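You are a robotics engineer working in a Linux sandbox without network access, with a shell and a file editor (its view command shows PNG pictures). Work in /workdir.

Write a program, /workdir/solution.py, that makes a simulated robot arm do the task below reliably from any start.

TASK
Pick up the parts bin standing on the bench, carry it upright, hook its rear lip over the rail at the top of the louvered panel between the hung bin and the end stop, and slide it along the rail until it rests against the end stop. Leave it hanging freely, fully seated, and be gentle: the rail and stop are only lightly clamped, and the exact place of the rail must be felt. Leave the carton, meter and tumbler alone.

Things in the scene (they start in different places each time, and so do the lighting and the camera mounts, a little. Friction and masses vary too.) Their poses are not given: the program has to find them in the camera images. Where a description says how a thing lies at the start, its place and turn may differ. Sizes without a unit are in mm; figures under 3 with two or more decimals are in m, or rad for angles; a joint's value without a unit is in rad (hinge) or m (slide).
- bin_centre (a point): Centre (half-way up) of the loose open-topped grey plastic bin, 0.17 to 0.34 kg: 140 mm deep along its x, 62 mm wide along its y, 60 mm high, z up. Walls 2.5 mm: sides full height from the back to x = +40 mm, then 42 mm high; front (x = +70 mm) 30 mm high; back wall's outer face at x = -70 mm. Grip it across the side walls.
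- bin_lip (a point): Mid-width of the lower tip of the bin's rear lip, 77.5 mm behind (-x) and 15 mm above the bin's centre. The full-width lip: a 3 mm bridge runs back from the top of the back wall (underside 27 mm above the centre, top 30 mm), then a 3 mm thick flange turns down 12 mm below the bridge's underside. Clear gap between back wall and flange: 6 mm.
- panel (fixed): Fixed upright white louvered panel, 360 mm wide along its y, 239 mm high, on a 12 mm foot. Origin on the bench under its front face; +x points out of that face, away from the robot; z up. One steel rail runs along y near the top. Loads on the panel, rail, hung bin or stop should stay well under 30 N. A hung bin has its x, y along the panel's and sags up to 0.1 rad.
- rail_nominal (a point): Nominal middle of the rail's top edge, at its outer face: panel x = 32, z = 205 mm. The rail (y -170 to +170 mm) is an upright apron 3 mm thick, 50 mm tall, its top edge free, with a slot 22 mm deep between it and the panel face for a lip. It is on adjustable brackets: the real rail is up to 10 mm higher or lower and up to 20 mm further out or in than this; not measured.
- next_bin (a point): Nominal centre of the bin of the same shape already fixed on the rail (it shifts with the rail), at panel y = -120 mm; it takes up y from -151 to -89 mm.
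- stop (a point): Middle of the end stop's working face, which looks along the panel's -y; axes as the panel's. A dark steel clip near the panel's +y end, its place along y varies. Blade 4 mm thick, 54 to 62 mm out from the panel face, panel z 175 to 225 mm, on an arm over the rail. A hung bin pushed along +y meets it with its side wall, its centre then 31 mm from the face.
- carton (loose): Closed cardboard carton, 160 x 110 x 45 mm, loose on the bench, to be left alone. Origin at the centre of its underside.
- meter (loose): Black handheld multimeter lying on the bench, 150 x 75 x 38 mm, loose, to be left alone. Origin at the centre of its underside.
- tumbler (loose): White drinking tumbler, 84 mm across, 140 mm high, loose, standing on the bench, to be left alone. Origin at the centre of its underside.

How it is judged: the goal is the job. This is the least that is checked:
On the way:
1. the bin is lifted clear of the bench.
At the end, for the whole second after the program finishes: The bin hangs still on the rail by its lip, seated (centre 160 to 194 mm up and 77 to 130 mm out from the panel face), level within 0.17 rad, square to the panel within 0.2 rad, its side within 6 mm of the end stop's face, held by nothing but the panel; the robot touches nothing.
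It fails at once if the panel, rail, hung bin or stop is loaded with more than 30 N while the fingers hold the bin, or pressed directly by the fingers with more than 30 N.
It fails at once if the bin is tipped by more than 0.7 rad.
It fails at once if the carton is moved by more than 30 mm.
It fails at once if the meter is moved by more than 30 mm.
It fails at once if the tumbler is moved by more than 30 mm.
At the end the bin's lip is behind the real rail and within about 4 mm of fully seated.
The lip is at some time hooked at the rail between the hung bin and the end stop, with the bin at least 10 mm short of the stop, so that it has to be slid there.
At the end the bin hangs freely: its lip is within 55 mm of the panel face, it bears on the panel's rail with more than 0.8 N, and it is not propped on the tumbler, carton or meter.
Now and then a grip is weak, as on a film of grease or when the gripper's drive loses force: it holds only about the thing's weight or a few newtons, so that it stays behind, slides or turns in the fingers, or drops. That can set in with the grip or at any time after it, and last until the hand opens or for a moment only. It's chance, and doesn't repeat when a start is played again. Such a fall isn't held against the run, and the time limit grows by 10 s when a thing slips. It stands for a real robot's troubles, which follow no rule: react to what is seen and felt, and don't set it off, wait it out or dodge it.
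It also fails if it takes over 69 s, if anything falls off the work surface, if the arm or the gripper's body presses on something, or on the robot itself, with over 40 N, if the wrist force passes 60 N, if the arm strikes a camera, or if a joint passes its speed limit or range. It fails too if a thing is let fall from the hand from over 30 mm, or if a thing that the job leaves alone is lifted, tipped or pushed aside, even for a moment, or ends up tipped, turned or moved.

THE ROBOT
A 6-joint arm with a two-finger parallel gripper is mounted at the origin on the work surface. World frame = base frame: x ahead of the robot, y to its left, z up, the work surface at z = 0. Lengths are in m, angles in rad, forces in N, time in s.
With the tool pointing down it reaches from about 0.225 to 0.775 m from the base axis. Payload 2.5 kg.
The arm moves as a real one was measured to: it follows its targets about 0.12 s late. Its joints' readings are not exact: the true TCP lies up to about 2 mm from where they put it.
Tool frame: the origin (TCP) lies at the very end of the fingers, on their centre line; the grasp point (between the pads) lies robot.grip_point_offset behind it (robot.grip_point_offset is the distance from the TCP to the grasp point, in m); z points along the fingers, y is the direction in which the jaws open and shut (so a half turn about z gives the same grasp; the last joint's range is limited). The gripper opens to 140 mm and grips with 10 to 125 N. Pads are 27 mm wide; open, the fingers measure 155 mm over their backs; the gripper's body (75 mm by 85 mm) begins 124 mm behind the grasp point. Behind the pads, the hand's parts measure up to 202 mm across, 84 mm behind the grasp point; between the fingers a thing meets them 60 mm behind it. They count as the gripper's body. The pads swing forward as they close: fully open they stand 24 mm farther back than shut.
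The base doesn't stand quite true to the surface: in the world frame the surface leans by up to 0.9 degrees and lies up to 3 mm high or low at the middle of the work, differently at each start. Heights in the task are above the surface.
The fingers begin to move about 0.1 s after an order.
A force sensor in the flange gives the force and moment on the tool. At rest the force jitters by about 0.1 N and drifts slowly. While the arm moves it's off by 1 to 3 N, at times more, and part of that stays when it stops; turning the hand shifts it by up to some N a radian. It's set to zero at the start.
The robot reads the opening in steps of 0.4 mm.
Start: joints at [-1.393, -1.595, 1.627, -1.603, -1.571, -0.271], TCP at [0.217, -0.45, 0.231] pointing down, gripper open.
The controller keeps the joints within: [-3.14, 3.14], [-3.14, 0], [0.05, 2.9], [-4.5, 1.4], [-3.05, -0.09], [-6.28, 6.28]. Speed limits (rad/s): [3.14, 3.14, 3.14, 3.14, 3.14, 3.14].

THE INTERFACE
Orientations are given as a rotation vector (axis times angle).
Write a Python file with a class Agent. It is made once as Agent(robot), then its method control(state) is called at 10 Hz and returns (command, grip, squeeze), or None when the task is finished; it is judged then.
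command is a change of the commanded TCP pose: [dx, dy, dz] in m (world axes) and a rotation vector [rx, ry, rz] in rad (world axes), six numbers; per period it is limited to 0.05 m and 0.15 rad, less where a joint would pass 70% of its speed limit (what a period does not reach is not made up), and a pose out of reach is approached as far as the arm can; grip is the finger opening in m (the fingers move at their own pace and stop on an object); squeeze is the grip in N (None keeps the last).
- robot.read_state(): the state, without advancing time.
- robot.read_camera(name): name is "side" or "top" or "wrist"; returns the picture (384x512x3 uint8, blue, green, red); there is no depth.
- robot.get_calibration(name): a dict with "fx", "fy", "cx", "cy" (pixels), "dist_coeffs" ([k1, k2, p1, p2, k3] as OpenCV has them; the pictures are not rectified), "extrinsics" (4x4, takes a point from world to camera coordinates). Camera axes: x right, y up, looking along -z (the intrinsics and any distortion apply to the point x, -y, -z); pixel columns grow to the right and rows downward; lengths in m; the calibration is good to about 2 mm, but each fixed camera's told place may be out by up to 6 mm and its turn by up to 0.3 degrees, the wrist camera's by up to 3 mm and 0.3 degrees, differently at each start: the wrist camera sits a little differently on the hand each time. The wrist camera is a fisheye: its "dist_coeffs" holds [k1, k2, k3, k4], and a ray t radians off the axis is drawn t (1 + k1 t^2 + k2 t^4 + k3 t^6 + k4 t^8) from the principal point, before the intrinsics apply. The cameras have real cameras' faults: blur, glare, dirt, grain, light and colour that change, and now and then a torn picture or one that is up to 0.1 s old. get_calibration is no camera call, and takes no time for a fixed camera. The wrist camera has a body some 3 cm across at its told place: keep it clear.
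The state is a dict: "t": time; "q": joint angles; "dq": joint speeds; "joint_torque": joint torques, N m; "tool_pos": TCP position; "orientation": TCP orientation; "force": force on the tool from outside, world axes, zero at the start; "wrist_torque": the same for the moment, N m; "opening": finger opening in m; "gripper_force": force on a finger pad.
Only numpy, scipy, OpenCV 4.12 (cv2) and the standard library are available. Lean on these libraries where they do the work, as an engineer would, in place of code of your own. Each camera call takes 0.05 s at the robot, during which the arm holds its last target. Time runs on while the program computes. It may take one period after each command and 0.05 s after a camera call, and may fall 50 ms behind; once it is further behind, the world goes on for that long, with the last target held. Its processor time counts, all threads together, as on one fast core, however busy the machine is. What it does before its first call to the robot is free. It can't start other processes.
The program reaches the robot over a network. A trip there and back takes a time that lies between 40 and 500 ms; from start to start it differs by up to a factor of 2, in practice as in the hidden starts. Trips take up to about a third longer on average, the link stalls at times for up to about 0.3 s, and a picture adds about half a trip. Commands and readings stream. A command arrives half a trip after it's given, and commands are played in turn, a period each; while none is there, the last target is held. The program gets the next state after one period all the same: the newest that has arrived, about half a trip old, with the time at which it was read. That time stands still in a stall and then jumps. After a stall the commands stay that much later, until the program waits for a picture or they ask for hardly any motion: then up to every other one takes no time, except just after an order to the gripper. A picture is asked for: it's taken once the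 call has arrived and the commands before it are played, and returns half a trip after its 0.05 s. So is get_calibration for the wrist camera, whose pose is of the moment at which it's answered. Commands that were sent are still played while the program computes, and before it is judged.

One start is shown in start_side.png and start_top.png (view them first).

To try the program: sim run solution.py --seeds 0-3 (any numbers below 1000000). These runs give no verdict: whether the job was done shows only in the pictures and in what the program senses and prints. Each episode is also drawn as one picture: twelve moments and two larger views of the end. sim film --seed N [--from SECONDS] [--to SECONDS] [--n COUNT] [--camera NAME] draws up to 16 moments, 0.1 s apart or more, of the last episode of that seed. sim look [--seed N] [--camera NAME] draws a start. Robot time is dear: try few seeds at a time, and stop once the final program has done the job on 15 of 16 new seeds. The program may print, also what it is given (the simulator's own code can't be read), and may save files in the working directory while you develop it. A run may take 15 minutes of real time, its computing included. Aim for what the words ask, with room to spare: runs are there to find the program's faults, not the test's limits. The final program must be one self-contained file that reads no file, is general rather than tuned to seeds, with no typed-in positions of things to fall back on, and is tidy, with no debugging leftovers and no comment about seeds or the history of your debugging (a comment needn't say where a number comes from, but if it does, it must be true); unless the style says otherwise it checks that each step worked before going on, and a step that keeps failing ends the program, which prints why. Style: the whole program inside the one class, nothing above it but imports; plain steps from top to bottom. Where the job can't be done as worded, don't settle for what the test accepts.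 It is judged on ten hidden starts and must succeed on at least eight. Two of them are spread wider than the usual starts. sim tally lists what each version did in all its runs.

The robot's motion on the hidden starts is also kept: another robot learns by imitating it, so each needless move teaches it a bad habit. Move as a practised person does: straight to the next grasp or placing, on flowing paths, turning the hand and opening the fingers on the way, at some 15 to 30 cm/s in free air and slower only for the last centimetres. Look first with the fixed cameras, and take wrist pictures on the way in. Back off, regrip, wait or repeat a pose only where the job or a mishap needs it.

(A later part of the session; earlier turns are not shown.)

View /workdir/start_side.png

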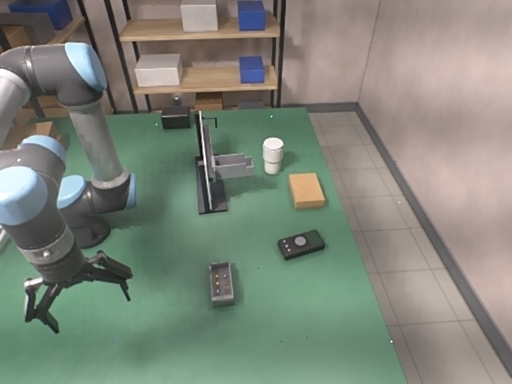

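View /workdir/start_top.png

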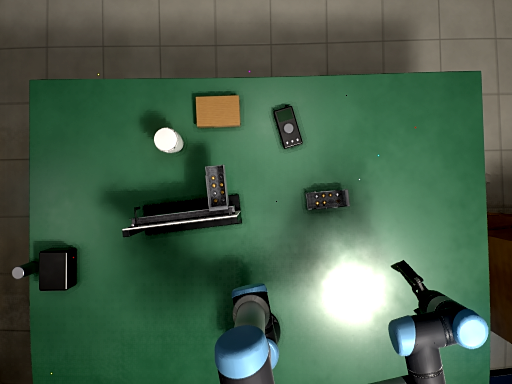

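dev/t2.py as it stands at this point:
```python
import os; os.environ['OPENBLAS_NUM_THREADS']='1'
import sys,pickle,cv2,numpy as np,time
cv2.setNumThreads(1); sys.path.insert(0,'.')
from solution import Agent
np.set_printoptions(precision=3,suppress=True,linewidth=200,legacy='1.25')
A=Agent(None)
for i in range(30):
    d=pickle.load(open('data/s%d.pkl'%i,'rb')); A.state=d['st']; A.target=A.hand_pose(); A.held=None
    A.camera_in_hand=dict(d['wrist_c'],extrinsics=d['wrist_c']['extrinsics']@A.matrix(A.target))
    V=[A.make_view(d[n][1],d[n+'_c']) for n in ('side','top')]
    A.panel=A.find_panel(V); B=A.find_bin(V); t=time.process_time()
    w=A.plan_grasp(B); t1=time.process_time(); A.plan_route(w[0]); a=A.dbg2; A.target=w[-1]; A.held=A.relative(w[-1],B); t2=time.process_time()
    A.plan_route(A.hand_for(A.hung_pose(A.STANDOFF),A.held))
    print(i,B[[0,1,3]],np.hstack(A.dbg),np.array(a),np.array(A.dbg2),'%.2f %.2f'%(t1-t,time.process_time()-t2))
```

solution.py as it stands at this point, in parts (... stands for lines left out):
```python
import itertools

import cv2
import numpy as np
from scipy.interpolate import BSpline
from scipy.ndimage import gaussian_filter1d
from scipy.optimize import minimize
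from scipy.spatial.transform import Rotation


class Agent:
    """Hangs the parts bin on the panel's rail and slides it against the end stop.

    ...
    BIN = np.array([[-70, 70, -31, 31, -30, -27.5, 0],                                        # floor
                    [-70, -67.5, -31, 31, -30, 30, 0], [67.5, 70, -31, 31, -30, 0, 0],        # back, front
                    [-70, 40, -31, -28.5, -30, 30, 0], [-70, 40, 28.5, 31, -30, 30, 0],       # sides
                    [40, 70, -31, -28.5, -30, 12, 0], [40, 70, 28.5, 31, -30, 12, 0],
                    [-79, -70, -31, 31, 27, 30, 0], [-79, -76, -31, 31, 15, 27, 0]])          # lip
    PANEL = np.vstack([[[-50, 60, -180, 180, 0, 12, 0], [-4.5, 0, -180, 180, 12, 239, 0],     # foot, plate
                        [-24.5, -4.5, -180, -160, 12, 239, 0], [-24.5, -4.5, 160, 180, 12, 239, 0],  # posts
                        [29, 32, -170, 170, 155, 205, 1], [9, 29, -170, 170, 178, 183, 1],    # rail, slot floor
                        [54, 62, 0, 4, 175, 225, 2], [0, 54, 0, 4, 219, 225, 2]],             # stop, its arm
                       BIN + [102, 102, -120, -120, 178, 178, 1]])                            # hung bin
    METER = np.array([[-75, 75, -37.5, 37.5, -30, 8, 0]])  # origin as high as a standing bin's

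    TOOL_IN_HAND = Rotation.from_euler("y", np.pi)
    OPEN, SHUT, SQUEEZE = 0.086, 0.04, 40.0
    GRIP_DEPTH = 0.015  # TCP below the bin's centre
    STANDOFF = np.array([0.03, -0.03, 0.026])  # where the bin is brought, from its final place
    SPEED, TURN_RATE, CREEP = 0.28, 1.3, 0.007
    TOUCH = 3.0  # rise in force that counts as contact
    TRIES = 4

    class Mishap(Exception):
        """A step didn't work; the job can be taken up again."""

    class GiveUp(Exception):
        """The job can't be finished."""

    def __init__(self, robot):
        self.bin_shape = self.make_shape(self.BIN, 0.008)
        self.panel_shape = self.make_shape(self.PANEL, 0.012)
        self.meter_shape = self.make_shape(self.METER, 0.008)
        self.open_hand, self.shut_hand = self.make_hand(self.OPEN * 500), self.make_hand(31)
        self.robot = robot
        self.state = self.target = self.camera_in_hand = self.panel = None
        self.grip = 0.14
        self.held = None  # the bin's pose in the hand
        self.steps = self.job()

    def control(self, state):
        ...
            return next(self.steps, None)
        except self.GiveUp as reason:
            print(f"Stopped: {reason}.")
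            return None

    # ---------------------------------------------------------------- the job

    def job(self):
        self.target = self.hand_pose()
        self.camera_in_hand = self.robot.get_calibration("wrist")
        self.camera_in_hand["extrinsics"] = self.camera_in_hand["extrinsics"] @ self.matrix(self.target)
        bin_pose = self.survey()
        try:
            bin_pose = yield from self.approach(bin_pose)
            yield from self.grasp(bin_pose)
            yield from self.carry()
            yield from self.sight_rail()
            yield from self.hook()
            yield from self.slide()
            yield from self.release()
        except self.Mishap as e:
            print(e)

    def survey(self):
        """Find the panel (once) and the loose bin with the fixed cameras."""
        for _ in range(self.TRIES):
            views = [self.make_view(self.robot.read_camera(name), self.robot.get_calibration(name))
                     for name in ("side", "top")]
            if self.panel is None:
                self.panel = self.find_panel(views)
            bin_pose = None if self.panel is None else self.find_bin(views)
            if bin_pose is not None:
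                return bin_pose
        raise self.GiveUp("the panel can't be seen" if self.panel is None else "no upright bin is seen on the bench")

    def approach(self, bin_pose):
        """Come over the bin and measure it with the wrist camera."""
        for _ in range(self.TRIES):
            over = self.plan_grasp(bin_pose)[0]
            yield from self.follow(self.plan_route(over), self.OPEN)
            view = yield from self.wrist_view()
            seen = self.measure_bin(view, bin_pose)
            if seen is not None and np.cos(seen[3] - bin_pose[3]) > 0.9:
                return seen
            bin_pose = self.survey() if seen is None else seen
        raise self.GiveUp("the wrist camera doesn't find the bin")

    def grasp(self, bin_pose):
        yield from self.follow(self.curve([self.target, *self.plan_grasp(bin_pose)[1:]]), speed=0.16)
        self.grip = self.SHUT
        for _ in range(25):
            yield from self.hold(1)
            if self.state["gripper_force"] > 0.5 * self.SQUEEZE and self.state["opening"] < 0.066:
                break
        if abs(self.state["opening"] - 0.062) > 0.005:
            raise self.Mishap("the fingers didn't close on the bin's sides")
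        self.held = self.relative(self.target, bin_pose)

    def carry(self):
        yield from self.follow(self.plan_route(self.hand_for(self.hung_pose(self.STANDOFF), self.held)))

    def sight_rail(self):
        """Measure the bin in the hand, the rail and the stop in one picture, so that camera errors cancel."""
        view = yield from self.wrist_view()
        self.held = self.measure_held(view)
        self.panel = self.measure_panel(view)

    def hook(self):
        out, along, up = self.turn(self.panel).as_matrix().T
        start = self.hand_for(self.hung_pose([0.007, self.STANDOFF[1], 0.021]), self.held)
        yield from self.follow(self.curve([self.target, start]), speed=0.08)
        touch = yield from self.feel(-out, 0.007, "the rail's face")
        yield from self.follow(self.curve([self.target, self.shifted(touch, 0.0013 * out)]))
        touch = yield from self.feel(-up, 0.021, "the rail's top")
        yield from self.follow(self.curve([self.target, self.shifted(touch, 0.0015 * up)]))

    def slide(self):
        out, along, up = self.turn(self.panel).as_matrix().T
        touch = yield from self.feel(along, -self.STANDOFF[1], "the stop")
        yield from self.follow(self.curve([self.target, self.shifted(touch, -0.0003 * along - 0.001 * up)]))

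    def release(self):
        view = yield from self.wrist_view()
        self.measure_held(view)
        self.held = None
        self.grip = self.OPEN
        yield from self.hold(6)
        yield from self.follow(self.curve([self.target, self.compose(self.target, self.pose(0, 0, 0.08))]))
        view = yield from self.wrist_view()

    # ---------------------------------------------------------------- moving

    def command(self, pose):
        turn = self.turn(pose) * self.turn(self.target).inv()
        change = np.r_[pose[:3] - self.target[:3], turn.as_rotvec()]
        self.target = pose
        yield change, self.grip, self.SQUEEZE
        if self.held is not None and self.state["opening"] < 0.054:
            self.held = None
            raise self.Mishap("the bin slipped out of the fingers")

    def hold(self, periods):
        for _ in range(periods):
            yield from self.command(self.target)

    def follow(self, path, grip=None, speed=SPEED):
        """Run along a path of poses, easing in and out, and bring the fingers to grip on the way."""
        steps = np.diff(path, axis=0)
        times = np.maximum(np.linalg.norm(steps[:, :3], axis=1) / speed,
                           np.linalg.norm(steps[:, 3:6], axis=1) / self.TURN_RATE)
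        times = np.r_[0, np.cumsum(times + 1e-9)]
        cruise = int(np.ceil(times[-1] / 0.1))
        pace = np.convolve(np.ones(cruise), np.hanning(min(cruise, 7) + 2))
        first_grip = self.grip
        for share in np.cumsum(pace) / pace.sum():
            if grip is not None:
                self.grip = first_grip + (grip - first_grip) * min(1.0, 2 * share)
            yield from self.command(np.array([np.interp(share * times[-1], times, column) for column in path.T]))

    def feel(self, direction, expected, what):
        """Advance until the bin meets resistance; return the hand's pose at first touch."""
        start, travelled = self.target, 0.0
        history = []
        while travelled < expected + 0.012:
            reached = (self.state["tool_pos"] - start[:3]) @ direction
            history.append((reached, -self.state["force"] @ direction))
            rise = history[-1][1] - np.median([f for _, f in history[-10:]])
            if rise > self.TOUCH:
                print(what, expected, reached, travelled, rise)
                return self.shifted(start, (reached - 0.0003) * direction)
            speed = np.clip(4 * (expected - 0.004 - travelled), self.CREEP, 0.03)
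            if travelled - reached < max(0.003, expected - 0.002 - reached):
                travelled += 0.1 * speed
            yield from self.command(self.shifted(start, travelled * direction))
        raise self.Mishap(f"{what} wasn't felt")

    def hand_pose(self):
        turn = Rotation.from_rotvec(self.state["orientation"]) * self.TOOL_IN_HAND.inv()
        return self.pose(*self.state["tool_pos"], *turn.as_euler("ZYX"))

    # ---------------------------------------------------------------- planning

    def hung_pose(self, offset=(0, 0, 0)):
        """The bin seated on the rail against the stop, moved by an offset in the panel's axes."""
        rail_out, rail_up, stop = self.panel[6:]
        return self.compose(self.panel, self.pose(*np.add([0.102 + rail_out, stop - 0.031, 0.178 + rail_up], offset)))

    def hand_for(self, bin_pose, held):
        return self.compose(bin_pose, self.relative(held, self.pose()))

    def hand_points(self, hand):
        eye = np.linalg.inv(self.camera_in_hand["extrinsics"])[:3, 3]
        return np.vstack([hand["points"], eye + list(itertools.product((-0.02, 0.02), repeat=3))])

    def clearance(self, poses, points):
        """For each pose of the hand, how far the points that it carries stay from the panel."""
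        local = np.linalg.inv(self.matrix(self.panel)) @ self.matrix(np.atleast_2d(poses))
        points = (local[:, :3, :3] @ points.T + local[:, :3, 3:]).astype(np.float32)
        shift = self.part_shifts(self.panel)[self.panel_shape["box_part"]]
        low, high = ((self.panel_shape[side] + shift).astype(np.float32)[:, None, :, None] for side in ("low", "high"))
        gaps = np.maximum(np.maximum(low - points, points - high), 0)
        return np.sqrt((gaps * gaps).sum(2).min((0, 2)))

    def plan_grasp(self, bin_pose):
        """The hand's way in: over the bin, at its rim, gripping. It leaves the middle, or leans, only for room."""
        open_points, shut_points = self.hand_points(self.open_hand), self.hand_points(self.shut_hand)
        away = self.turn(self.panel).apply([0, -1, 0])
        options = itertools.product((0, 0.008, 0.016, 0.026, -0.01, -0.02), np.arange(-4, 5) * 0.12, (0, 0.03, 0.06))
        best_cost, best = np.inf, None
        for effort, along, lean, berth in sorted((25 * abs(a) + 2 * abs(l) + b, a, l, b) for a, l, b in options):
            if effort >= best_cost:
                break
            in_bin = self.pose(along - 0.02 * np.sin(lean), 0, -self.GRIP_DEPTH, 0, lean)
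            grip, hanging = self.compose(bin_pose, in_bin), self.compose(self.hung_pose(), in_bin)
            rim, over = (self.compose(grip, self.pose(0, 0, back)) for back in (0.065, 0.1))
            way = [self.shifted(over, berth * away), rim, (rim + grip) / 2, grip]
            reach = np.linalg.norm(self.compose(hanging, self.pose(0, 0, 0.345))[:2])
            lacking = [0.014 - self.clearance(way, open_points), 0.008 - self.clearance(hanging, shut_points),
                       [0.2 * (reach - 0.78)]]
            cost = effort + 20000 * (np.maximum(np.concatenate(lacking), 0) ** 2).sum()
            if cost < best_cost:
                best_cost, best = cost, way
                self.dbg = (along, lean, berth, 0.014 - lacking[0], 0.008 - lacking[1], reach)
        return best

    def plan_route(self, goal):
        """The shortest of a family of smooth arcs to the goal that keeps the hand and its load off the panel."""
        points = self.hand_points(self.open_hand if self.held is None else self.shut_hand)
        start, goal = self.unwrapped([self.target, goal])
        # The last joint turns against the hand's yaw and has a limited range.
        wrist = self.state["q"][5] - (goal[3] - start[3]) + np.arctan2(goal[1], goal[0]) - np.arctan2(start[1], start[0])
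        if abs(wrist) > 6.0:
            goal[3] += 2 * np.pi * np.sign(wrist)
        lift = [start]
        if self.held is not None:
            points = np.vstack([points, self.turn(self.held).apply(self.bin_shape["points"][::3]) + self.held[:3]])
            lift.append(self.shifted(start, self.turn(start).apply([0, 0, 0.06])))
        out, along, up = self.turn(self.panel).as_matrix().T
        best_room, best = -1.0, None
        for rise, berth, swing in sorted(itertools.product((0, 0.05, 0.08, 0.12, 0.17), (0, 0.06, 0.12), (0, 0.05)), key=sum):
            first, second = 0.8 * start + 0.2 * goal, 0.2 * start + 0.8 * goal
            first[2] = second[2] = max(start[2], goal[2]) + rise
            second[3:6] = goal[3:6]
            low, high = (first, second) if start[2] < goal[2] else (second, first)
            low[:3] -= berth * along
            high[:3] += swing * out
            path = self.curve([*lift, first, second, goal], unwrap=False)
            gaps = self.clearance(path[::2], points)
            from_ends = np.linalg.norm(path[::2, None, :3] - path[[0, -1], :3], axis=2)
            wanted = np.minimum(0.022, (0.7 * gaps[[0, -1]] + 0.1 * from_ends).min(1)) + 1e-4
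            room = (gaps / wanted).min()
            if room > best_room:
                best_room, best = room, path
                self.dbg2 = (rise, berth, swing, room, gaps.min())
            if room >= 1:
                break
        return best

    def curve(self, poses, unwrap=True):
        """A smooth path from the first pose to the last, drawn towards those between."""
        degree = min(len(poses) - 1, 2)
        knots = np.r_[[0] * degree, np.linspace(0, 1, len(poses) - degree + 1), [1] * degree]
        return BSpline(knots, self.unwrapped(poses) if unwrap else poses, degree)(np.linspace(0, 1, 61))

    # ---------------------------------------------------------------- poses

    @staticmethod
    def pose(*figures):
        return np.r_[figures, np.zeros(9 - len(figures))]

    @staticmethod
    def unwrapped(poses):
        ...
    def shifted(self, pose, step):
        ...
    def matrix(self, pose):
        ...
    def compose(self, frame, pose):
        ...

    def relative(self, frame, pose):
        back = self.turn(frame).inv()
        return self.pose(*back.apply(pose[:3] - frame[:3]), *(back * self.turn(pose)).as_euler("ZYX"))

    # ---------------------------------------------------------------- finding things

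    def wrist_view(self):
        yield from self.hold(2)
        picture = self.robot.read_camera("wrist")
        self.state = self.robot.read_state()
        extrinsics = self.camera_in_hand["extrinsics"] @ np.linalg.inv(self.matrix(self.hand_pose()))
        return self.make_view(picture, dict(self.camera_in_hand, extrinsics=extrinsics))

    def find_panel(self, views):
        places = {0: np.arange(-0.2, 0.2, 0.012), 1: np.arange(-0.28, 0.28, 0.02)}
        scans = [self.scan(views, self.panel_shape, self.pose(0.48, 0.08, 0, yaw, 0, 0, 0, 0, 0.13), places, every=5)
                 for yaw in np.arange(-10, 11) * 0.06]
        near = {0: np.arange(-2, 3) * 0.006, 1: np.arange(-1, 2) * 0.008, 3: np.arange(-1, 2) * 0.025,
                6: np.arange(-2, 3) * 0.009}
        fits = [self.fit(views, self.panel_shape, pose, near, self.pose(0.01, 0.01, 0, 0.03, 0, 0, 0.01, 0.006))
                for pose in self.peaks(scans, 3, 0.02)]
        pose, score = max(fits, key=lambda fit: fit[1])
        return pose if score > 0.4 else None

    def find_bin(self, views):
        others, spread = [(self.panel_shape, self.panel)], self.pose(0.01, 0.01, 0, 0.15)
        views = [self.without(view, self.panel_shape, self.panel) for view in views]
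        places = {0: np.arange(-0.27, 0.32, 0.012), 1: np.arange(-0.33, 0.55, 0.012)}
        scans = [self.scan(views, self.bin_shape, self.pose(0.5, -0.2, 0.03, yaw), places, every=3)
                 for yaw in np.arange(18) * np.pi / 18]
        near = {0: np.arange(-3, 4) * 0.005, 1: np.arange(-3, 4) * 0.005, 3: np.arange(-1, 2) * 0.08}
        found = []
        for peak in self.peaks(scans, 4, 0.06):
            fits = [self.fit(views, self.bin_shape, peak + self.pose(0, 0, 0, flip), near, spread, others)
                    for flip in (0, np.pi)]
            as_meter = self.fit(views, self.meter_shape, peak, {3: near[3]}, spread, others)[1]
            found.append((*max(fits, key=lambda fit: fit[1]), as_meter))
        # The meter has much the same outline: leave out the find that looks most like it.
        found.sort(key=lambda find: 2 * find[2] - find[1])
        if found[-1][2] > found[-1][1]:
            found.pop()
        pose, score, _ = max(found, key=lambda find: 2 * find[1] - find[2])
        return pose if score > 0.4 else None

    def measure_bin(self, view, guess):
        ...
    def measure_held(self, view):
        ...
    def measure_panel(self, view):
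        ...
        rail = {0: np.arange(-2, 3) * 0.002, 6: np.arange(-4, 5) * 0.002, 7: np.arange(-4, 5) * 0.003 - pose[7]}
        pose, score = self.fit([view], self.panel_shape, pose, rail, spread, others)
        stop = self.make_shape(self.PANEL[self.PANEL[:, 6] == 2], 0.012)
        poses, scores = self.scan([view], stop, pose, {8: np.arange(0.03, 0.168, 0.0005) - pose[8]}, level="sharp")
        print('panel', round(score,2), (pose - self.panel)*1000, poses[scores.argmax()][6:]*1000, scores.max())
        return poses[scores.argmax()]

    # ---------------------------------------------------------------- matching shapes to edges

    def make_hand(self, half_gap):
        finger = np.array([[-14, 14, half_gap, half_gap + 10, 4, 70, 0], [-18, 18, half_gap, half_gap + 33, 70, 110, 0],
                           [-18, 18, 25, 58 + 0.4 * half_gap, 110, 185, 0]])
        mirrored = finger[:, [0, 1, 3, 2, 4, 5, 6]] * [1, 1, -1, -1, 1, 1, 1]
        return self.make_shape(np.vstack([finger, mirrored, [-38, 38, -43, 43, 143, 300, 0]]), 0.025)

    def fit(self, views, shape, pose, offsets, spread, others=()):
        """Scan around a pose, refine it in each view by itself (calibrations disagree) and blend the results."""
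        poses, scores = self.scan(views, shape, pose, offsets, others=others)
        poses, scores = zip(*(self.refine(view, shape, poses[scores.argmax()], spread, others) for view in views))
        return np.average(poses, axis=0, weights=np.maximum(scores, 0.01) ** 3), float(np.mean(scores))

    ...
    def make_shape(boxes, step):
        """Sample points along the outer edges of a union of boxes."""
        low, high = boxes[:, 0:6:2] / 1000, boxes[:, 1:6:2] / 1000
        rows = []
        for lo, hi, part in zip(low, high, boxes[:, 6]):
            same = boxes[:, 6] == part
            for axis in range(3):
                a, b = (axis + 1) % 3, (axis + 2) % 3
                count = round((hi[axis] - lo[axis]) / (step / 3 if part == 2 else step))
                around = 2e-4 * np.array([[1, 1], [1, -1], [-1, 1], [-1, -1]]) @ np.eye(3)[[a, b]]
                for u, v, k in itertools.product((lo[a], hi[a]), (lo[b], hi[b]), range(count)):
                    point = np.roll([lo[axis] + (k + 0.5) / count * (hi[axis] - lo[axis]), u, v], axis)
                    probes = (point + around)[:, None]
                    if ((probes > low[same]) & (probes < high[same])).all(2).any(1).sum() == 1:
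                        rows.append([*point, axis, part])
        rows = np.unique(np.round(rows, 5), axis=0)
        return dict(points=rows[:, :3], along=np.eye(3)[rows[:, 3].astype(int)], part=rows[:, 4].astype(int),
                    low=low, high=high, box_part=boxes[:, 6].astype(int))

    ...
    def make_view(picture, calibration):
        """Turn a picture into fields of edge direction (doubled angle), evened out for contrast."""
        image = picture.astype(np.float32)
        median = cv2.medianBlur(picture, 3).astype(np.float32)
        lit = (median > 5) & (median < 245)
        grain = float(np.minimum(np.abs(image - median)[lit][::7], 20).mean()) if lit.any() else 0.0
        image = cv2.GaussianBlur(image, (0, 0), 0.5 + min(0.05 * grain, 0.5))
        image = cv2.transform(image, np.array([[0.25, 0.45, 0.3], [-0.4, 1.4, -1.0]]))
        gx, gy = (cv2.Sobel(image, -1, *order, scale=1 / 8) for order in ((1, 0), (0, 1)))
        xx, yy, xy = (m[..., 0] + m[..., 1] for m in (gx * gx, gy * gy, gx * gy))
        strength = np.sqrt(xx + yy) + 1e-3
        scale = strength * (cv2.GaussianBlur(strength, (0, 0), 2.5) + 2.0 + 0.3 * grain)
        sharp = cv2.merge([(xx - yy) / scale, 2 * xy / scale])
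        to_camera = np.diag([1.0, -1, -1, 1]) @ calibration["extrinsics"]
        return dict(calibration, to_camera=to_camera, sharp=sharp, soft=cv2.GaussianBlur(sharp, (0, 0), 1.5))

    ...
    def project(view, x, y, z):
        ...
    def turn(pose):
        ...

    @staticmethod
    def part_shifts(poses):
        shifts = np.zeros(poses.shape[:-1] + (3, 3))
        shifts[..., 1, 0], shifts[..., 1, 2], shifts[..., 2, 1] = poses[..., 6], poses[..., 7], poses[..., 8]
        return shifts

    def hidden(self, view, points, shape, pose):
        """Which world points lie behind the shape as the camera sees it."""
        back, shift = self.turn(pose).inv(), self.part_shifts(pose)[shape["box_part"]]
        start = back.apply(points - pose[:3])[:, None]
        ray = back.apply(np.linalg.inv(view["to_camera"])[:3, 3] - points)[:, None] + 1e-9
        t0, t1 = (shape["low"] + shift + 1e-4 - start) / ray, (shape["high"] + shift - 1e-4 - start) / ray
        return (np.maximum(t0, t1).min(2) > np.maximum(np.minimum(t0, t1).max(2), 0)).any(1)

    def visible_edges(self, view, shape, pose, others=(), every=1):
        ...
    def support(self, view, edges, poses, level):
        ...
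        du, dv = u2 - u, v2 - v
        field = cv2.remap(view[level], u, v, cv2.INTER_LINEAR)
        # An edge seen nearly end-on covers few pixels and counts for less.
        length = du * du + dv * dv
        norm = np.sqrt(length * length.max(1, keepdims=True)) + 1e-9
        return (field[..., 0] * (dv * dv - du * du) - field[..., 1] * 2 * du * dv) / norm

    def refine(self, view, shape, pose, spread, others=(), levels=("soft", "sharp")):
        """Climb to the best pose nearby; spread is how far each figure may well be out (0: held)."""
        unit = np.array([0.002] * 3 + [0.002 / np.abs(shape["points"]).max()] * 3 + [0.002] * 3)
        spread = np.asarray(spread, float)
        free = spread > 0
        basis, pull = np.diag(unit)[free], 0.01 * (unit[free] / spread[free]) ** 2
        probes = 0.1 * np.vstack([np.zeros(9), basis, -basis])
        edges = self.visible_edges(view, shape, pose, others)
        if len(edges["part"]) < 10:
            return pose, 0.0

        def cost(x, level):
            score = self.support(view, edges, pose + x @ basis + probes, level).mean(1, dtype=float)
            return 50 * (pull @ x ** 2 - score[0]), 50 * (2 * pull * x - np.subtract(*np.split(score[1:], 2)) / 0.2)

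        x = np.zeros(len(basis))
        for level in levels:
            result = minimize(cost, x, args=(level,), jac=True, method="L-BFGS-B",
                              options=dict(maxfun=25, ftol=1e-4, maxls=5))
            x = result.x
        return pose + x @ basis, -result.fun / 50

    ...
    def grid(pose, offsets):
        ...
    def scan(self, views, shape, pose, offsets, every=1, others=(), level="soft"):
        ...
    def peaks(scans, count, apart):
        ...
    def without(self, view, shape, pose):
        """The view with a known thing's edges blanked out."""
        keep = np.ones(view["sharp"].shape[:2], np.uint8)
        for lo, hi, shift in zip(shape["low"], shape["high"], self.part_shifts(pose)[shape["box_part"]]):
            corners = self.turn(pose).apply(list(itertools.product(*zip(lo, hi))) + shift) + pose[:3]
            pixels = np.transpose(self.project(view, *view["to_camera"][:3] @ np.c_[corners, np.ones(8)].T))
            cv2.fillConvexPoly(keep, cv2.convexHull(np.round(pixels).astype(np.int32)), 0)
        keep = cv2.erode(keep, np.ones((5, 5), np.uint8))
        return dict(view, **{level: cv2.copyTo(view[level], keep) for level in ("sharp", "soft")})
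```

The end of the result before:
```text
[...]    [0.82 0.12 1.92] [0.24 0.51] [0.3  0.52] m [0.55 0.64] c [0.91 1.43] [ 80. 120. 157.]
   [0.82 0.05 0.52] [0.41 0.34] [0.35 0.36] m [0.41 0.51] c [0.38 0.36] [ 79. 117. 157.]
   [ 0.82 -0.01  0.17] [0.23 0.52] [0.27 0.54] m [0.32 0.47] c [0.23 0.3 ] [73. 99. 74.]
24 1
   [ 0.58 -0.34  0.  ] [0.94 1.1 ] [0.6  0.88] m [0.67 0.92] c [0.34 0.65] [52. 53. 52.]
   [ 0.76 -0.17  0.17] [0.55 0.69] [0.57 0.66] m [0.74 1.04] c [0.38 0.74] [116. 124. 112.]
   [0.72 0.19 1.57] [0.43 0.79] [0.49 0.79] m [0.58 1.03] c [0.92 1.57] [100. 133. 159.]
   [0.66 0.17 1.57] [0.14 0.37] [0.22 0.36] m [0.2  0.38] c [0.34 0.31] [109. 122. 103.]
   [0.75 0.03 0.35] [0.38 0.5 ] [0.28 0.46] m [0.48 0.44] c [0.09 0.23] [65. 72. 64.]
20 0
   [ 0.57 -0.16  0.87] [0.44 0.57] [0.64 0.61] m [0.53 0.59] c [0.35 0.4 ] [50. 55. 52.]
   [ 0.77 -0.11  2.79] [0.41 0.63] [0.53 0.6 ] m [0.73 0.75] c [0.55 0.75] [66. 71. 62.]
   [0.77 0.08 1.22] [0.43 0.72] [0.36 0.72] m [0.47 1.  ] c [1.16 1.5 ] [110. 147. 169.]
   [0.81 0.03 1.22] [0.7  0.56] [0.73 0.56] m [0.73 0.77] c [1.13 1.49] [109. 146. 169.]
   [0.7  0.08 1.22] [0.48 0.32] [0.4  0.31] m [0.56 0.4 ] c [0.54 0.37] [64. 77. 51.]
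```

```bash
cd /workdir; cat > dev/ed.py <<'E'
s=open('/workdir/solution.py').read()
def between(a,b,new):
    global s
    i=s.index(a); j=s.index(b,i); s=s[:i]+new+s[j:]
def rep(a,b):
    global s
    assert s.count(a)==1,(a,s.count(a)); s=s.replace(a,b)
def save(): open('/workdir/solution.py','w').write(s)
E
cd dev; python3 - <<'E'
from ed import *
between('    STANDOFF =','    class Mishap','''    NOOK = np.array([-0.073, 0, 0.027])  # on the bin: the bridge's underside, which rests on the rail
    PLAY, SAG = 0.003, 0.06  # the lip's play on the rail, and the pitch that this gives a hanging bin
    SLIDE = 0.025  # how far short of the stop the bin is hooked
    STANDOFF = (0.032, -0.03, 0.03)  # where the rail is looked at, from the bin's final place
    SPEED, TURN_RATE = 0.28, 1.3
    TOUCH = 2.0  # rise in force that counts as contact
    TRIES = 4

''')
rep('''        self.state = self.target = self.camera_in_hand = self.panel = None
        self.grip = 0.14
''','''        self.state = self.camera_in_hand = None
        self.home = self.target = None  # the hand's first and its commanded pose
        self.grip = 0.14
        self.panel = self.meter = None
        self.stood_at = None  # where the bin last stood on the bench
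''')
between('    def job(self)','    # ---------------------------------------------------------------- moving','''    def job(self):
        self.home = self.target = self.hand_pose()
        camera = self.robot.get_calibration("wrist")
        self.camera_in_hand = dict(camera, extrinsics=camera["extrinsics"] @ self.matrix(self.home))
        bin_pose = yield from self.survey()
        for attempt in range(1, self.TRIES + 1):
            try:
                bin_pose = yield from self.approach(bin_pose)
                yield from self.grasp(bin_pose)
                if self.is_hooked(bin_pose):
                    yield from self.take_weight()
                else:
                    yield from self.carry()
                    yield from self.sight_rail()
                    yield from self.hook()
                yield from self.slide()
                yield from self.let_go()
                yield from self.inspect()
                print("Done: the bin hangs on the rail against the stop.")
                return
            except self.Mishap as mishap:
                if attempt == self.TRIES:
                    raise self.GiveUp(f"{attempt} attempts failed, the last because {mishap}") from mishap
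                print(f"Trying again at {self.state['t']:.1f} s: {mishap}.")
            bin_pose = yield from self.recover()

    def survey(self, ruled_out=()):
        """Find the panel (once) and the loose bin with the fixed cameras."""
        for _ in range(self.TRIES):
            views = [self.make_view(self.robot.read_camera(name), self.robot.get_calibration(name))
                     for name in ("side", "top")]
            if self.panel is None:
                self.panel = self.find_panel(views)
            bin_pose = None if self.panel is None else self.find_bin(views, ruled_out)
            if bin_pose is not None:
                return bin_pose
            yield from self.clear_the_view()
        raise self.GiveUp("the panel can't be seen" if self.panel is None else "no upright bin is seen on the bench")

    def clear_the_view(self):
        if np.linalg.norm(self.target[:3] - self.home[:3]) > 0.01:
            yield from self.follow(self.plan_route(self.home))

    def approach(self, bin_pose):
        """Come over the bin and measure it with the wrist camera."""
        ruled_out = []
        for _ in range(self.TRIES):
            over = self.plan_grasp(bin_pose)[0]
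            if np.abs(self.relative(self.target, over)[:5] / [0.02, 0.02, 0.04, 0.2, 0.2]).max() > 1:
                yield from self.follow(self.plan_route(over), grip=self.OPEN)
            seen = yield from self.look(self.measure_bin, bin_pose)
            if seen is None:
                ruled_out.append(bin_pose)
                yield from self.clear_the_view()
                bin_pose = yield from self.survey(ruled_out)
            elif np.cos(seen[3] - bin_pose[3]) < 0:
                bin_pose = seen
            else:
                return seen
        raise self.GiveUp("the wrist camera doesn't find an upright bin")

    def grasp(self, bin_pose):
        way = self.plan_grasp(bin_pose)[1:]
        if self.clearance(way, self.hand_points(self.open_hand)).min() < 0.002:
            raise self.GiveUp("there is no room for the hand around the bin")
        if not self.is_hooked(bin_pose):
            self.stood_at = bin_pose
        yield from self.follow(self.curve(*way), speed=0.16)
        self.grip = self.SHUT
        yield from self.wait_for(lambda: self.state["opening"] < 0.064)
        if abs(self.state["opening"] - 0.062) > 0.005:
            raise self.Mishap("the fingers didn't close on the bin's sides")
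        self.held = self.relative(self.target, bin_pose)

    def take_weight(self):
        """Level a bin that was gripped as it hung, and lift it just off the rail so that it slides freely."""
        sagging = self.held_pose()
        pivot = self.pose(-0.07, 0, 0)
        level = self.compose(sagging, self.pose(-0.07, 0, 0.0015, 0, -self.SAG))
        yield from self.follow(self.curve(self.hand_for(self.compose(level, -pivot))), speed=0.03)

    def carry(self):
        yield from self.follow(self.plan_route(self.hand_for(self.hung_pose(self.STANDOFF))))

    def sight_rail(self):
        """Measure the bin in the hand, the rail and the stop in one picture, so that camera errors cancel."""
        gripped = self.held
        if not (yield from self.look(self.measure_bin_and_rail)):
            raise self.Mishap("the bin and the rail can't both be made out")
        slip = self.relative(gripped, self.held)
        room = self.clearance(self.hand_for(self.hung_pose()), self.hand_points(self.shut_hand))[0]
        if np.linalg.norm(slip[:3]) > 0.02 or abs(slip[4]) > 0.25 or room < 0.002:
            raise self.Mishap("the bin sits badly in the fingers")

    def hook(self):
        """With the lip above the rail, feel for the rail's face with the back wall, then for its top."""
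        out, _, up = self.turn(self.panel).as_matrix().T
        gap, height = 0.009, 0.021
        yield from self.follow(self.curve(self.hand_for(self.hung_pose([gap, -self.SLIDE, height]))), speed=0.12)
        touch, further = yield from self.feel(-out, gap, "the rail's face")
        self.panel[6] -= further
        yield from self.command(self.shifted(touch, self.PLAY / 2 * out))
        touch, further = yield from self.feel(-up, height, "the rail's top")
        yield from self.command(self.shifted(touch, 0.0015 * up))
        if further < -0.007:
            raise self.Mishap("the lip didn't drop behind the rail")
        self.panel[7] -= further

    def slide(self):
        """Slide to the stop, lower the bin onto the rail, and see that it is safe to let go."""
        _, along, up = self.turn(self.panel).as_matrix().T
        touch, _ = yield from self.feel(along, -self.off_seat(self.held_pose())[1], "the stop")
        yield from self.command(self.shifted(touch, -0.001 * up))
        yield from self.look(self.measure_held)
        if not self.is_hooked(self.held_pose()):
            raise self.Mishap("the lip isn't seated on the rail")

    def let_go(self):
        self.held = None
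        self.grip = self.OPEN
        if not (yield from self.wait_for(lambda: self.state["opening"] > 0.066)):
            raise self.GiveUp("the fingers don't open")
        yield from self.follow(self.curve(self.compose(self.target, self.pose(0, 0, 0.075))), speed=0.2)

    def inspect(self):
        seen = yield from self.look(self.measure_hanging)
        if seen is None:
            raise self.Mishap("the bin isn't seen hanging on the rail")
        if self.off_seat(seen)[1] < -0.004:
            raise self.Mishap("the bin hangs short of the stop")

    def recover(self):
        """Empty the hand safely, ready for a fresh grip; return where the bin then is."""
        if self.held is not None:
            with contextlib.suppress(self.Mishap):  # the bin may yet slip out
                yield from self.look(self.measure_held)
                if not self.is_hooked(self.held_pose()):
                    yield from self.put_back()
        if self.state["opening"] > 0.054 or self.target[2] < 0.07:
            yield from self.let_go()
        self.held, self.grip = None, self.OPEN
        for measure in ((self.measure_hanging,), (self.measure_bin, self.stood_at))[::1 if self.at_rail() else -1]:
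            seen = yield from self.look(*measure, pictures=1)
            if seen is not None:
                return seen
        return (yield from self.survey())

    def put_back(self):
        """Take the bin clear of the rail and stand it where it was picked up."""
        out, _, up = self.turn(self.panel).as_matrix().T
        off = self.off_seat(self.held_pose())
        if off[0] < 0.02:
            raised = self.shifted(self.target, max(0.025 - off[2], 0) * up)
            yield from self.follow(self.curve(raised, raised, self.shifted(raised, 0.03 * out)), speed=0.08)
        standing = self.hand_for(self.stood_at)
        yield from self.follow(self.plan_route(self.shifted(standing, 0.008 * up), landing=True))
        yield from self.feel(-up, 0.008, "the bench")

''')
rep('''        for measure in ((self.measure_hanging,), (self.measure_bin, self.stood_at))[::1 if self.at_rail() else -1]:
            seen = yield from self.look(*measure, pictures=1)
            if seen is not None:
                return seen
        return (yield from self.survey())
''','''        if np.linalg.norm(self.target[:2] - self.hung_pose()[:2]) < 0.08:
            seen = yield from self.look(self.measure_hanging)
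        else:
            seen = yield from self.look(self.measure_bin, self.stood_at)
        return (yield from self.survey()) if seen is None else seen
''')
rep('import itertools\n','import contextlib\nimport itertools\n')
between('    def follow(','    def hand_pose','''    def wait_for(self, condition):
        for _ in range(20):
            yield from self.hold(1)
            if condition():
                return True
        return False

    def follow(self, path, speed=SPEED, grip=None):
        """Run along a path of poses, easing in and out, and bring the fingers to grip on the way."""
        steps = np.diff(path, axis=0)
        times = np.maximum(np.linalg.norm(steps[:, :3], axis=1) / speed,
                           np.linalg.norm(steps[:, 3:6], axis=1) / self.TURN_RATE)
        times = np.r_[0, np.cumsum(times + 1e-9)]
        easing = np.hanning(int(np.ceil(speed / 0.045)) + 2)[1:-1]
        pace = np.convolve(np.ones(int(np.ceil(times[-1] / self.PERIOD))), easing)
        first_grip = self.grip
        for share in np.cumsum(pace) / pace.sum():
            if grip is not None:
                self.grip = first_grip + (grip - first_grip) * min(1.0, 2 * share)
            yield from self.command(np.array([np.interp(share * times[-1], times, column) for column in path.T]))

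    def feel(self, direction, expected, what):
        """Advance until the bin meets resistance; return the hand's pose there and how much further than expected."""
        def speed(at):
            return np.interp(expected - at, [0.0015, 0.004, 0.008, 0.016], [0.003, 0.008, 0.011, 0.04])

        start, ordered, reached, read_at = self.target, 0.0, 0.0, None
        free_forces, touch = [], None
        for _ in range(120):
            if self.state["t"] != read_at:
                read_at = self.state["t"]
                reached = (self.state["tool_pos"] - start[:3]) @ direction
                force = -self.state["force"] @ direction
                if len(free_forces) > 1 and force - np.median(free_forces[-10:]) > self.TOUCH:
                    if touch is not None:  # two readings in a row
                        print(what, round((touch - expected)*1000,1))  #DBG
                        return self.target, touch - expected
                    ordered = touch = reached
                elif reached > 0.001:  # until then the readings may still show the previous contact
                    free_forces.append(force)
                    touch = None
            if touch is None:
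                if reached > expected + 0.007:
                    break
                # The target's lead over the last reading bounds the force, however late the readings come.
                lead = 0.45 * speed(reached) + 0.0003
                ordered = max(ordered, min(ordered + self.PERIOD * speed(ordered), max(reached, 0) + lead))
            yield from self.command(self.shifted(start, ordered * direction))
        raise self.Mishap(f"{what} wasn't felt")

''')
rep("    SPEED, TURN_RATE = 0.28, 1.3","    PERIOD, SPEED, TURN_RATE = 0.1, 0.28, 1.3")
between('    def hand_for','    def hand_points','''    def off_seat(self, bin_pose):
        """How far the bin's lip is from its final place, in the panel's axes."""
        return self.relative(self.hung_pose(), self.compose(bin_pose, self.pose(*self.NOOK)))[:3] - self.NOOK

    def is_hooked(self, bin_pose):
        out, _, up = self.off_seat(bin_pose)
        return abs(out - self.PLAY / 2) < 0.005 and abs(up) < 0.008

    def held_pose(self):
        return self.compose(self.target, self.held)

    def hand_for(self, bin_pose):
        return self.compose(bin_pose, self.relative(self.held, self.pose()))

''')
between('    def clearance','    def plan_grasp','''    def clearance(self, poses, points):
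        """For each pose of the hand, how far the points that it carries stay from the panel and the meter."""
        hand, nearest = self.matrix(np.atleast_2d(poses)), np.inf
        for shape, pose in ((self.panel_shape, self.panel), (self.meter_shape, self.meter)):
            if pose is not None:
                local = np.linalg.inv(self.matrix(pose)) @ hand
                placed = (local[:, :3, :3] @ points.T + local[:, :3, 3:]).astype(np.float32)
                low, high = (side.astype(np.float32)[:, None, :, None] for side in self.boxes(shape, pose))
                gaps = np.maximum(np.maximum(low - placed, placed - high), 0)
                nearest = np.minimum(nearest, (gaps * gaps).sum(2).min((0, 2)))
        return np.sqrt(nearest)

''')
rep("                self.dbg = (along, lean, berth, 0.014 - lacking[0], 0.008 - lacking[1], reach)\n","                self.dbg = (along, lean, berth, 0.014 - lacking[0], 0.008 - lacking[1], reach)  #DBG\n")
between('    def plan_route','    # ---------------------------------------------------------------- poses','''    def plan_route(self, goal, landing=False):
        """The shortest of a family of smooth arcs to the goal that keeps the hand and its load clear."""
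        start, goal = self.unwrapped([self.target, goal])
        # The last joint turns against the hand's yaw and has a limited range.
        base_turn = np.arctan2(goal[1], goal[0]) - np.arctan2(start[1], start[0])
        last_joint = self.state["q"][5] + base_turn - (goal[3] - start[3])
        if abs(last_joint) > 6.0:
            goal[3] += 2 * np.pi * np.sign(last_joint)
        if self.held is None:
            points = self.hand_points(self.open_hand)
        else:
            load = self.turn(self.held).apply(self.bin_shape["points"][::3]) + self.held[:3]
            points = np.vstack([self.hand_points(self.shut_hand), load])
        order = 1 if start[2] <= goal[2] else -1
        best_room, best = -1.0, None
        for path in self.arcs(*[start, goal][::order], lift=self.held is not None):
            gaps = self.clearance(path[::2], points)
            from_ends = np.linalg.norm(path[::2, None, :3] - path[[0, -1], :3], axis=2)
            wanted = np.minimum(0.025, (0.7 * gaps[[0, -1]] + 0.07 * from_ends).min(1)) + 1e-4
            room = (gaps / wanted).min()
            if room > best_room + 0.05 or room >= 1:
                best_room, best = room, path[::order]
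                self.dbg2 = (path[:, 2].max(), room, gaps.min())  #DBG
            if room >= 1:
                break
        return best

    def arcs(self, low, high, lift):
        """Paths from a lower pose to a higher one, shortest first; with lift they begin straight up the fingers."""
        aside = self.turn(self.panel).apply([0, -1, 0])
        clear = self.turn(low).apply([0, 0, 0.06])
        paths = []
        for rise, berth, share in itertools.product((0, 0.05, 0.07, 0.09, 0.12), (0, 0.05, 0.11), (0.25, 0)):
            first, second = low + share * (high - low), low + 0.85 * (high - low)
            first[2] = second[2] = high[2] + rise
            first[:3] += berth * aside
            second[3:6] = high[3:6]
            leaving = [self.shifted(low, clear), self.shifted(low, 1.2 * clear + berth * aside)] if lift else []
            paths.append(self.spline([low, *leaving, first, second, high]))
        return sorted(paths, key=lambda path: np.linalg.norm(np.diff(path[:, :3], axis=0), axis=1).sum())

    def curve(self, *poses):
        """A smooth path from where the hand is to the last pose, drawn towards those before it."""
        return self.spline(self.unwrapped([self.target, *poses]))

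    @staticmethod
    def spline(poses):
        degree = min(len(poses) - 1, 2)
        knots = np.r_[[0] * degree, np.linspace(0, 1, len(poses) - degree + 1), [1] * degree]
        return BSpline(knots, poses, degree)(np.linspace(0, 1, 81))

''')
rep(", landing=False","");rep(", landing=True","")
rep("from scipy.ndimage import gaussian_filter1d\n","")
between('    def wrist_view','    def find_panel','''    def look(self, measure, *arguments):
        """Measure something in a wrist picture; a picture that shows nothing is taken once more."""
        yield from self.hold(2)
        for _ in range(2):
            picture = self.robot.read_camera("wrist")
            self.state = self.robot.read_state()
            extrinsics = self.camera_in_hand["extrinsics"] @ np.linalg.inv(self.matrix(self.hand_pose()))
            seen = measure(self.make_view(picture, dict(self.camera_in_hand, extrinsics=extrinsics)), *arguments)
            if seen is not None:
                return seen
        return None

''')
rep('''        scans = [self.scan(views, self.panel_shape, self.pose(0.48, 0.08, 0, yaw, 0, 0, 0, 0, 0.13), places, every=5)''','''        # Until the wrist camera has seen the stop, it is taken to be well inboard.
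        scans = [self.scan(views, self.panel_shape, self.pose(0.48, 0.08, 0, yaw, 0, 0, 0, 0, 0.1), places, every=5)''')
rep("def find_bin(self, views):","def find_bin(self, views, ruled_out):")
between('        found = []\n','    # ---------------------------------------------------------------- matching','''        bins, meters = [], []
        for peak in self.peaks(scans, 5, 0.07):
            pose, score = max((self.fit(views, self.bin_shape, peak + self.pose(0, 0, 0, flip), near, spread, others)
                               for flip in (0, np.pi)), key=lambda fit: fit[1])
            # The meter has much the same outline, so each find is tried as the meter too.
            meter, as_meter = self.fit(views, self.meter_shape, peak, {3: near[3]}, spread, others)
            colour = self.colourfulness(views[0], pose)
            bins.append((2 * score - as_meter - colour, pose))
            if as_meter > max(score + 0.05, 0.5):
                meters.append((as_meter - 2 * colour, meter))
        rank, meter = max(meters, key=lambda find: find[0], default=(0, None))
        if self.meter is None and rank > 0.5:
            self.meter = meter
        taken = [*ruled_out, *([] if self.meter is None else [self.meter])]
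        bins = [find for find in bins if all(np.linalg.norm(find[1][:2] - pose[:2]) > 0.05 for pose in taken)]
        self.dbg3 = sorted(round(b[0], 2) for b in bins)[-2:]  #DBG
        rank, pose = max(bins, key=lambda find: find[0], default=(0, None))
        return pose if rank > 0.3 else None

    def colourfulness(self, view, pose):
        """Zero where the picture is grey around a pose; some tenths on the carton or the bare bench."""
        pixel = self.project(view, *view["to_camera"][:3] @ np.r_[pose[:3], 1])
        colour = np.median(cv2.getRectSubPix(view["picture"], (13, 13), pixel), axis=(0, 1))
        return 4 * max(np.ptp(colour) / (colour.max() + 40) - 0.12, 0)

    def measure_bin(self, view, guess):
        if self.is_hooked(guess):
            return self.measure_hanging(view)
        others = [(self.open_hand, self.hand_pose()), (self.panel_shape, self.panel)]
        near = {0: np.arange(-6, 7) * 0.0035, 1: np.arange(-6, 7) * 0.0035, 3: np.arange(-2, 3) * 0.05}
        spread = self.pose(0.01, 0.01, 0.004, 0.1)
        fits = [self.fit([view], self.bin_shape, self.compose(guess, flip), near, spread, others)
                for flip in (self.pose(), self.pose(-0.009, 0, 0, np.pi))]
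        pose, score = max(fits, key=lambda fit: fit[1])
        print('bin', [round(f[1],2) for f in fits], self.relative(guess, pose)[:4]*1000)  #DBG
        return pose if score > 0.5 else None

    def measure_hanging(self, view):
        """The bin as it hangs freely on the rail, at the stop or short of it."""
        frame = self.hung_pose()
        near = {0: np.arange(-1, 2) * 0.002, 1: np.arange(-25, 3) * 0.002}
        pose, score = self.fit([self.seen_from(view, frame)], self.bin_shape, self.pose(0.0015, 0, -0.004, 0, self.SAG),
                               near, self.pose(0.003, 0.01, 0.002, 0.02, 0.02),
                               [(self.open_hand, self.relative(frame, self.hand_pose()))], levels=("sharp",))
        print('hanging', round(score,2), pose[:5]*1000, self.off_seat(self.compose(frame, pose))*1000)  #DBG
        pose = self.compose(frame, pose)
        return pose if score > 0.5 and self.is_hooked(pose) else None

    def measure_held(self, view):
        """Update the bin's pose in the hand; a large slip is believed only if it fits clearly better."""
        view, others = self.seen_from(view, self.hand_pose()), [(self.shut_hand, self.pose())]
        spread = self.pose(0.01, 0.005, 0.005, 0.01, 0.05)
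        near = {0: np.arange(-3, 4) * 0.001, 1: np.arange(-4, 5) * 0.001, 2: np.arange(-1, 2) * 0.003}
        pose, score = self.fit([view], self.bin_shape, self.held, near, spread, others, levels=("sharp",))
        far = {0: np.arange(-8, 9) * 0.003, 2: np.arange(-6, 3) * 0.006, 4: np.arange(-8, 9) * 0.08}
        slipped, as_slipped = self.fit([view], self.bin_shape, pose, far, 3 * spread, others)
        print('held', round(score,2), (pose - self.held)[:5]*1000, round(as_slipped,2), (slipped - self.held)[:5]*1000)  #DBG
        if as_slipped > 1.1 * score:
            pose, score = slipped, as_slipped
        if score < 0.5:
            return None
        self.held = pose
        return pose

    def measure_bin_and_rail(self, view):
        """Update the bin's pose in the hand and the panel's pose with its rail and stop."""
        if self.measure_held(view) is None:
            return None
        hand = self.hand_pose()
        others = [(self.shut_hand, hand), (self.bin_shape, self.compose(hand, self.held))]
        near = {0: np.arange(-5, 6) * 0.003, 1: np.arange(-4, 5) * 0.004, 3: np.arange(-2, 3) * 0.015}
        spread = self.pose(0.01, 0.01, 0.005, 0.03, 0.01, 0.01, 0.01, 0.01)
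        pose, _ = self.fit([view], self.panel_shape, self.panel, near, spread, others)
        rail = {0: np.arange(-2, 3) * 0.002, 6: np.arange(-4, 5) * 0.002, 7: np.arange(-4, 5) * 0.003 - pose[7]}
        pose, score = self.fit([view], self.panel_shape, pose, rail, spread, others)
        places = {8: np.arange(0.03, 0.168, 0.0005) - pose[8]}
        poses, scores = self.scan([view], self.stop_shape, pose, places, level="sharp")
        print('panel', round(score,2), (pose - self.panel)[:8]*1000, poses[scores.argmax()][6:]*1000, round(scores.max(),2), round(scores[np.abs(poses[:,8]-poses[scores.argmax(),8])>.003].max(),2))  #DBG
        if score < 0.3 or scores.max() < 0.2:
            return None
        self.panel = poses[scores.argmax()]
        return self.panel

''')
rep("if not (yield from self.look(self.measure_bin_and_rail)):","if (yield from self.look(self.measure_bin_and_rail)) is None:")
rep("        self.meter_shape = self","        self.stop_shape = self.make_shape(self.PANEL[self.PANEL[:, 6] == 2], 0.004)\n        self.meter_shape = self")
rep("(step / 3 if part == 2 else step)","step")
between('    def fit(self','        return np.average','''    def seen_from(self, view, frame):
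        """The view for poses given in another frame than the world."""
        return dict(view, to_camera=view["to_camera"] @ self.matrix(frame))

    def fit(self, views, shape, pose, offsets, spread, others=(), levels=("soft", "sharp")):
        """Scan around a pose, refine it in each view by itself (calibrations disagree) and blend the results."""
        poses, scores = self.scan(views, shape, pose, offsets, others=others, level=levels[0])
        best = poses[scores.argmax()]
        poses, scores = zip(*(self.refine(view, shape, best, spread, others, levels) for view in views))
''')
rep('def refine(self, view, shape, pose, spread, others=(), levels=("soft", "sharp")):','def refine(self, view, shape, pose, spread, others, levels):')
rep("dict(calibration, to_camera=to_camera, sharp","dict(calibration, picture=picture, to_camera=to_camera,\n                    sharp")
between('    def hidden','        return (np.maximum(t0','''    def boxes(self, shape, pose):
        shift = self.part_shifts(pose)[shape["box_part"]]
        return shape["low"] + shift, shape["high"] + shift

    def hidden(self, view, points, shape, pose):
        """Which points lie behind the shape as the camera sees it."""
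        back, (low, high) = self.turn(pose).inv(), self.boxes(shape, pose)
        start = back.apply(points - pose[:3])[:, None]
        ray = back.apply(np.linalg.inv(view["to_camera"])[:3, 3] - points)[:, None] + 1e-9
        t0, t1 = (low + 1e-4 - start) / ray, (high - 1e-4 - start) / ray
''')
between('        for lo, hi, shift in zip','            pixels =','''        for lo, hi in zip(*self.boxes(shape, pose)):
            corners = self.turn(pose).apply(list(itertools.product(*zip(lo, hi)))) + pose[:3]
''')
save()
E
cd ..; sed -i 's/A.find_bin(V)/A.find_bin(V,())/; s/A.held=None/A.held=A.meter=None/; s/(A.STANDOFF),A.held)/(A.STANDOFF))/; s/print(i,B\[\[0,1,3\]\],/print(i,B[[0,1,3]],A.dbg3,A.meter is not None and A.meter[:2],/' dev/t2.py; python3 dev/t2.py
```

```text
0 [ 0.63  -0.22   6.034] [0.27, 0.97] [ 0.802 -0.12 ] [0.    0.    0.    0.067 0.067 0.063 0.05  0.042 0.564] [0.231 2.389 0.06 ] [0.263 1.347 0.029] 0.00 0.02
1 [ 0.564 -0.314  4.395] [0.08, 0.84] False [0.    0.    0.    0.208 0.197 0.192 0.192 0.023 0.691] [0.231 8.275 0.208] [0.311 0.879 0.022] 0.00 0.06
2 [ 0.518 -0.244  3.966] [0.41, 1.03] [ 0.817 -0.108] [0.    0.    0.    0.17  0.17  0.165 0.159 0.036 0.646] [0.231 6.784 0.17 ] [0.262 1.021 0.026] 0.00 0.01
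3 [ 0.429 -0.209  2.563] [0.52, 1.02] [ 0.824 -0.185] [0.    0.    0.    0.074 0.074 0.074 0.074 0.025 0.611] [0.231 2.948 0.074] [0.312 0.977 0.024] 0.00 0.06
4 [ 0.534 -0.126  6.018] [-0.07, 0.79] [ 0.803 -0.096] [0.    0.36  0.    0.025 0.021 0.021 0.015 0.022 0.654] [0.231 1.113 0.021] [0.264 1.306 0.015] 0.05 0.04
5 [ 0.609 -0.221  3.635] [0.46, 0.72] [ 0.785 -0.161] [0.026 0.    0.03  0.035 0.012 0.012 0.013 0.048 0.66 ] [0.231 1.401 0.035] [0.282 1.138 0.017] 0.04 0.03
6 [ 0.537 -0.231  4.634] [-0.12, 0.77] [ 0.822 -0.171] [0.    0.    0.    0.183 0.17  0.16  0.149 0.035 0.602] [0.231 7.29  0.183] [0.265 1.004 0.025] 0.00 0.01
7 [ 0.591 -0.136  0.731] [0.16, 1.01] [ 0.806 -0.13 ] [0.    0.    0.    0.039 0.039 0.039 0.039 0.043 0.62 ] [0.231 1.542 0.039] [0.261 1.057 0.027] 0.00 0.02
8 [ 0.531 -0.278  5.697] [-0.12, 1.05] [ 0.772 -0.131] [0.    0.    0.    0.122 0.103 0.094 0.093 0.024 0.58 ] [0.231 4.733 0.119] [0.314 1.133 0.028] 0.00 0.03
9 [ 0.513 -0.335  0.522] [0.39, 0.98] [ 0.757 -0.169] [0.    0.    0.    0.218 0.206 0.199 0.198 0.046 0.63 ] [0.231 8.684 0.218] [0.313 1.    0.025] 0.00 0.06
10 [ 0.55  -0.247  5.633] [0.28, 0.95] [ 0.815 -0.162] [0.    0.    0.    0.103 0.097 0.087 0.087 0.016 0.694] [0.231 4.091 0.103] [0.282 1.063 0.026] 0.00 0.03
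11 [ 0.457 -0.15   2.234] [0.38, 0.38] [ 0.772 -0.136] [0.    0.    0.    0.064 0.064 0.065 0.065 0.046 0.682] [0.231 2.56  0.064] [0.312 1.081 0.026] 0.00 0.04
12 [ 0.612 -0.247  3.942] [0.52, 0.85] [ 0.781 -0.136] [0.    0.    0.    0.152 0.134 0.123 0.121 0.019 0.655] [0.231 6.056 0.152] [0.263 1.016 0.025] 0.00 0.01
13 [ 0.533 -0.117  3.837] [-0.03, 0.84] [ 0.779 -0.125] [0.    0.    0.    0.033 0.033 0.033 0.034 0.044 0.58 ] [0.231 1.422 0.033] [0.259 1.15  0.029] 0.00 0.03
14 [ 0.651 -0.17   5.783] [0.12, 1.19] [ 0.811 -0.262] [0.    0.    0.    0.13  0.108 0.095 0.092 0.03  0.545] [0.231 5.172 0.13 ] [0.265 1.146 0.029] 0.00 0.01
15 [ 0.488 -0.23   3.974] [-0.13, 1.02] [ 0.777 -0.176] [0.    0.    0.    0.124 0.124 0.114 0.101 0.014 0.558] [0.231 4.955 0.124] [0.283 1.215 0.029] 0.00 0.02
16 [ 0.503 -0.258  0.428] [0.54, 0.77] [ 0.816 -0.125] [0.    0.    0.    0.015 0.015 0.015 0.015 0.018 0.529] [0.231 1.415 0.015] [0.285 1.017 0.02 ] 0.00 0.03
17 [ 0.549 -0.313  4.978] [0.62, 1.03] False [0.    0.    0.    0.1   0.075 0.062 0.061 0.024 0.669] [0.231 3.986 0.1  ] [0.312 1.15  0.028] 0.00 0.03
18 [ 0.548 -0.249  0.452] [0.14, 0.85] [ 0.77  -0.084] [0.    0.    0.    0.1   0.1   0.1   0.101 0.029 0.594] [0.231 3.995 0.1  ] [0.264 1.185 0.029] 0.00 0.01
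19 [ 0.569 -0.173  6.139] [0.14, 0.99] [ 0.814 -0.138] [0.    0.    0.    0.077 0.076 0.076 0.077 0.036 0.643] [0.231 3.05  0.077] [0.263 1.062 0.027] 0.00 0.01
20 [ 0.563 -0.157  3.957] [-0.07, 0.68] [ 0.771 -0.117] [0.    0.    0.    0.07  0.07  0.07  0.07  0.009 0.588] [0.231 2.786 0.07 ] [0.264 1.125 0.028] 0.00 0.02
21 [ 0.552 -0.24   3.974] [0.4, 0.88] [ 0.773 -0.179] [0.    0.    0.    0.128 0.124 0.112 0.11  0.047 0.638] [0.231 5.083 0.128] [0.283 1.338 0.029] 0.00 0.02
22 [ 0.616 -0.288  5.893] [0.87, 1.26] [ 0.804 -0.099] [0.    0.    0.    0.112 0.1   0.09  0.089 0.047 0.628] [0.231 4.292 0.108] [0.282 1.172 0.027] 0.00 0.02
23 [ 0.56  -0.183  2.199] [0.02, 1.14] [ 0.772 -0.153] [0.    0.    0.    0.096 0.096 0.087 0.083 0.042 0.727] [0.231 3.806 0.096] [0.313 1.033 0.026] 0.00 0.03
24 [ 0.581 -0.344 -0.062] [0.54, 1.22] [ 0.758 -0.171] [0.    0.    0.    0.15  0.131 0.121 0.115 0.03  0.592] [0.231 5.965 0.15 ] [0.282 1.225 0.029] 0.00 0.02
25 [ 0.501 -0.357  0.416] [0.02, 0.88] [ 0.754 -0.119] [0.    0.    0.    0.22  0.22  0.22  0.22  0.019 0.587] [0.231 8.755 0.22 ] [0.282 1.187 0.028] 0.00 0.02
26 [ 0.465 -0.236  4.738] [0.3, 1.29] [ 0.76  -0.143] [0.    0.    0.    0.108 0.085 0.074 0.073 0.029 0.609] [0.231 4.292 0.108] [0.313 1.006 0.024] 0.00 0.04
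27 [ 0.624 -0.175  3.332] [-0.06, 0.95] [ 0.799 -0.092] [ 0.    -0.48   0.     0.026  0.02   0.017  0.016  0.011  0.439] [0.231 0.971 0.02 ] [0.264 1.26  0.016] 0.07 0.03
28 [ 0.554 -0.146  2.994] [-0.2, 0.99] [ 0.799 -0.121] [0.    0.    0.    0.055 0.055 0.055 0.056 0.021 0.653] [0.231 2.199 0.055] [0.262 1.147 0.029] 0.00 0.02
29 [ 0.579 -0.287  4.989] [0.51, 1.06] [ 0.803 -0.129] [0.    0.    0.    0.08  0.075 0.046 0.018 0.018 0.581] [0.231 3.177 0.08 ] [0.282 1.354 0.018] 0.00 0.02
```

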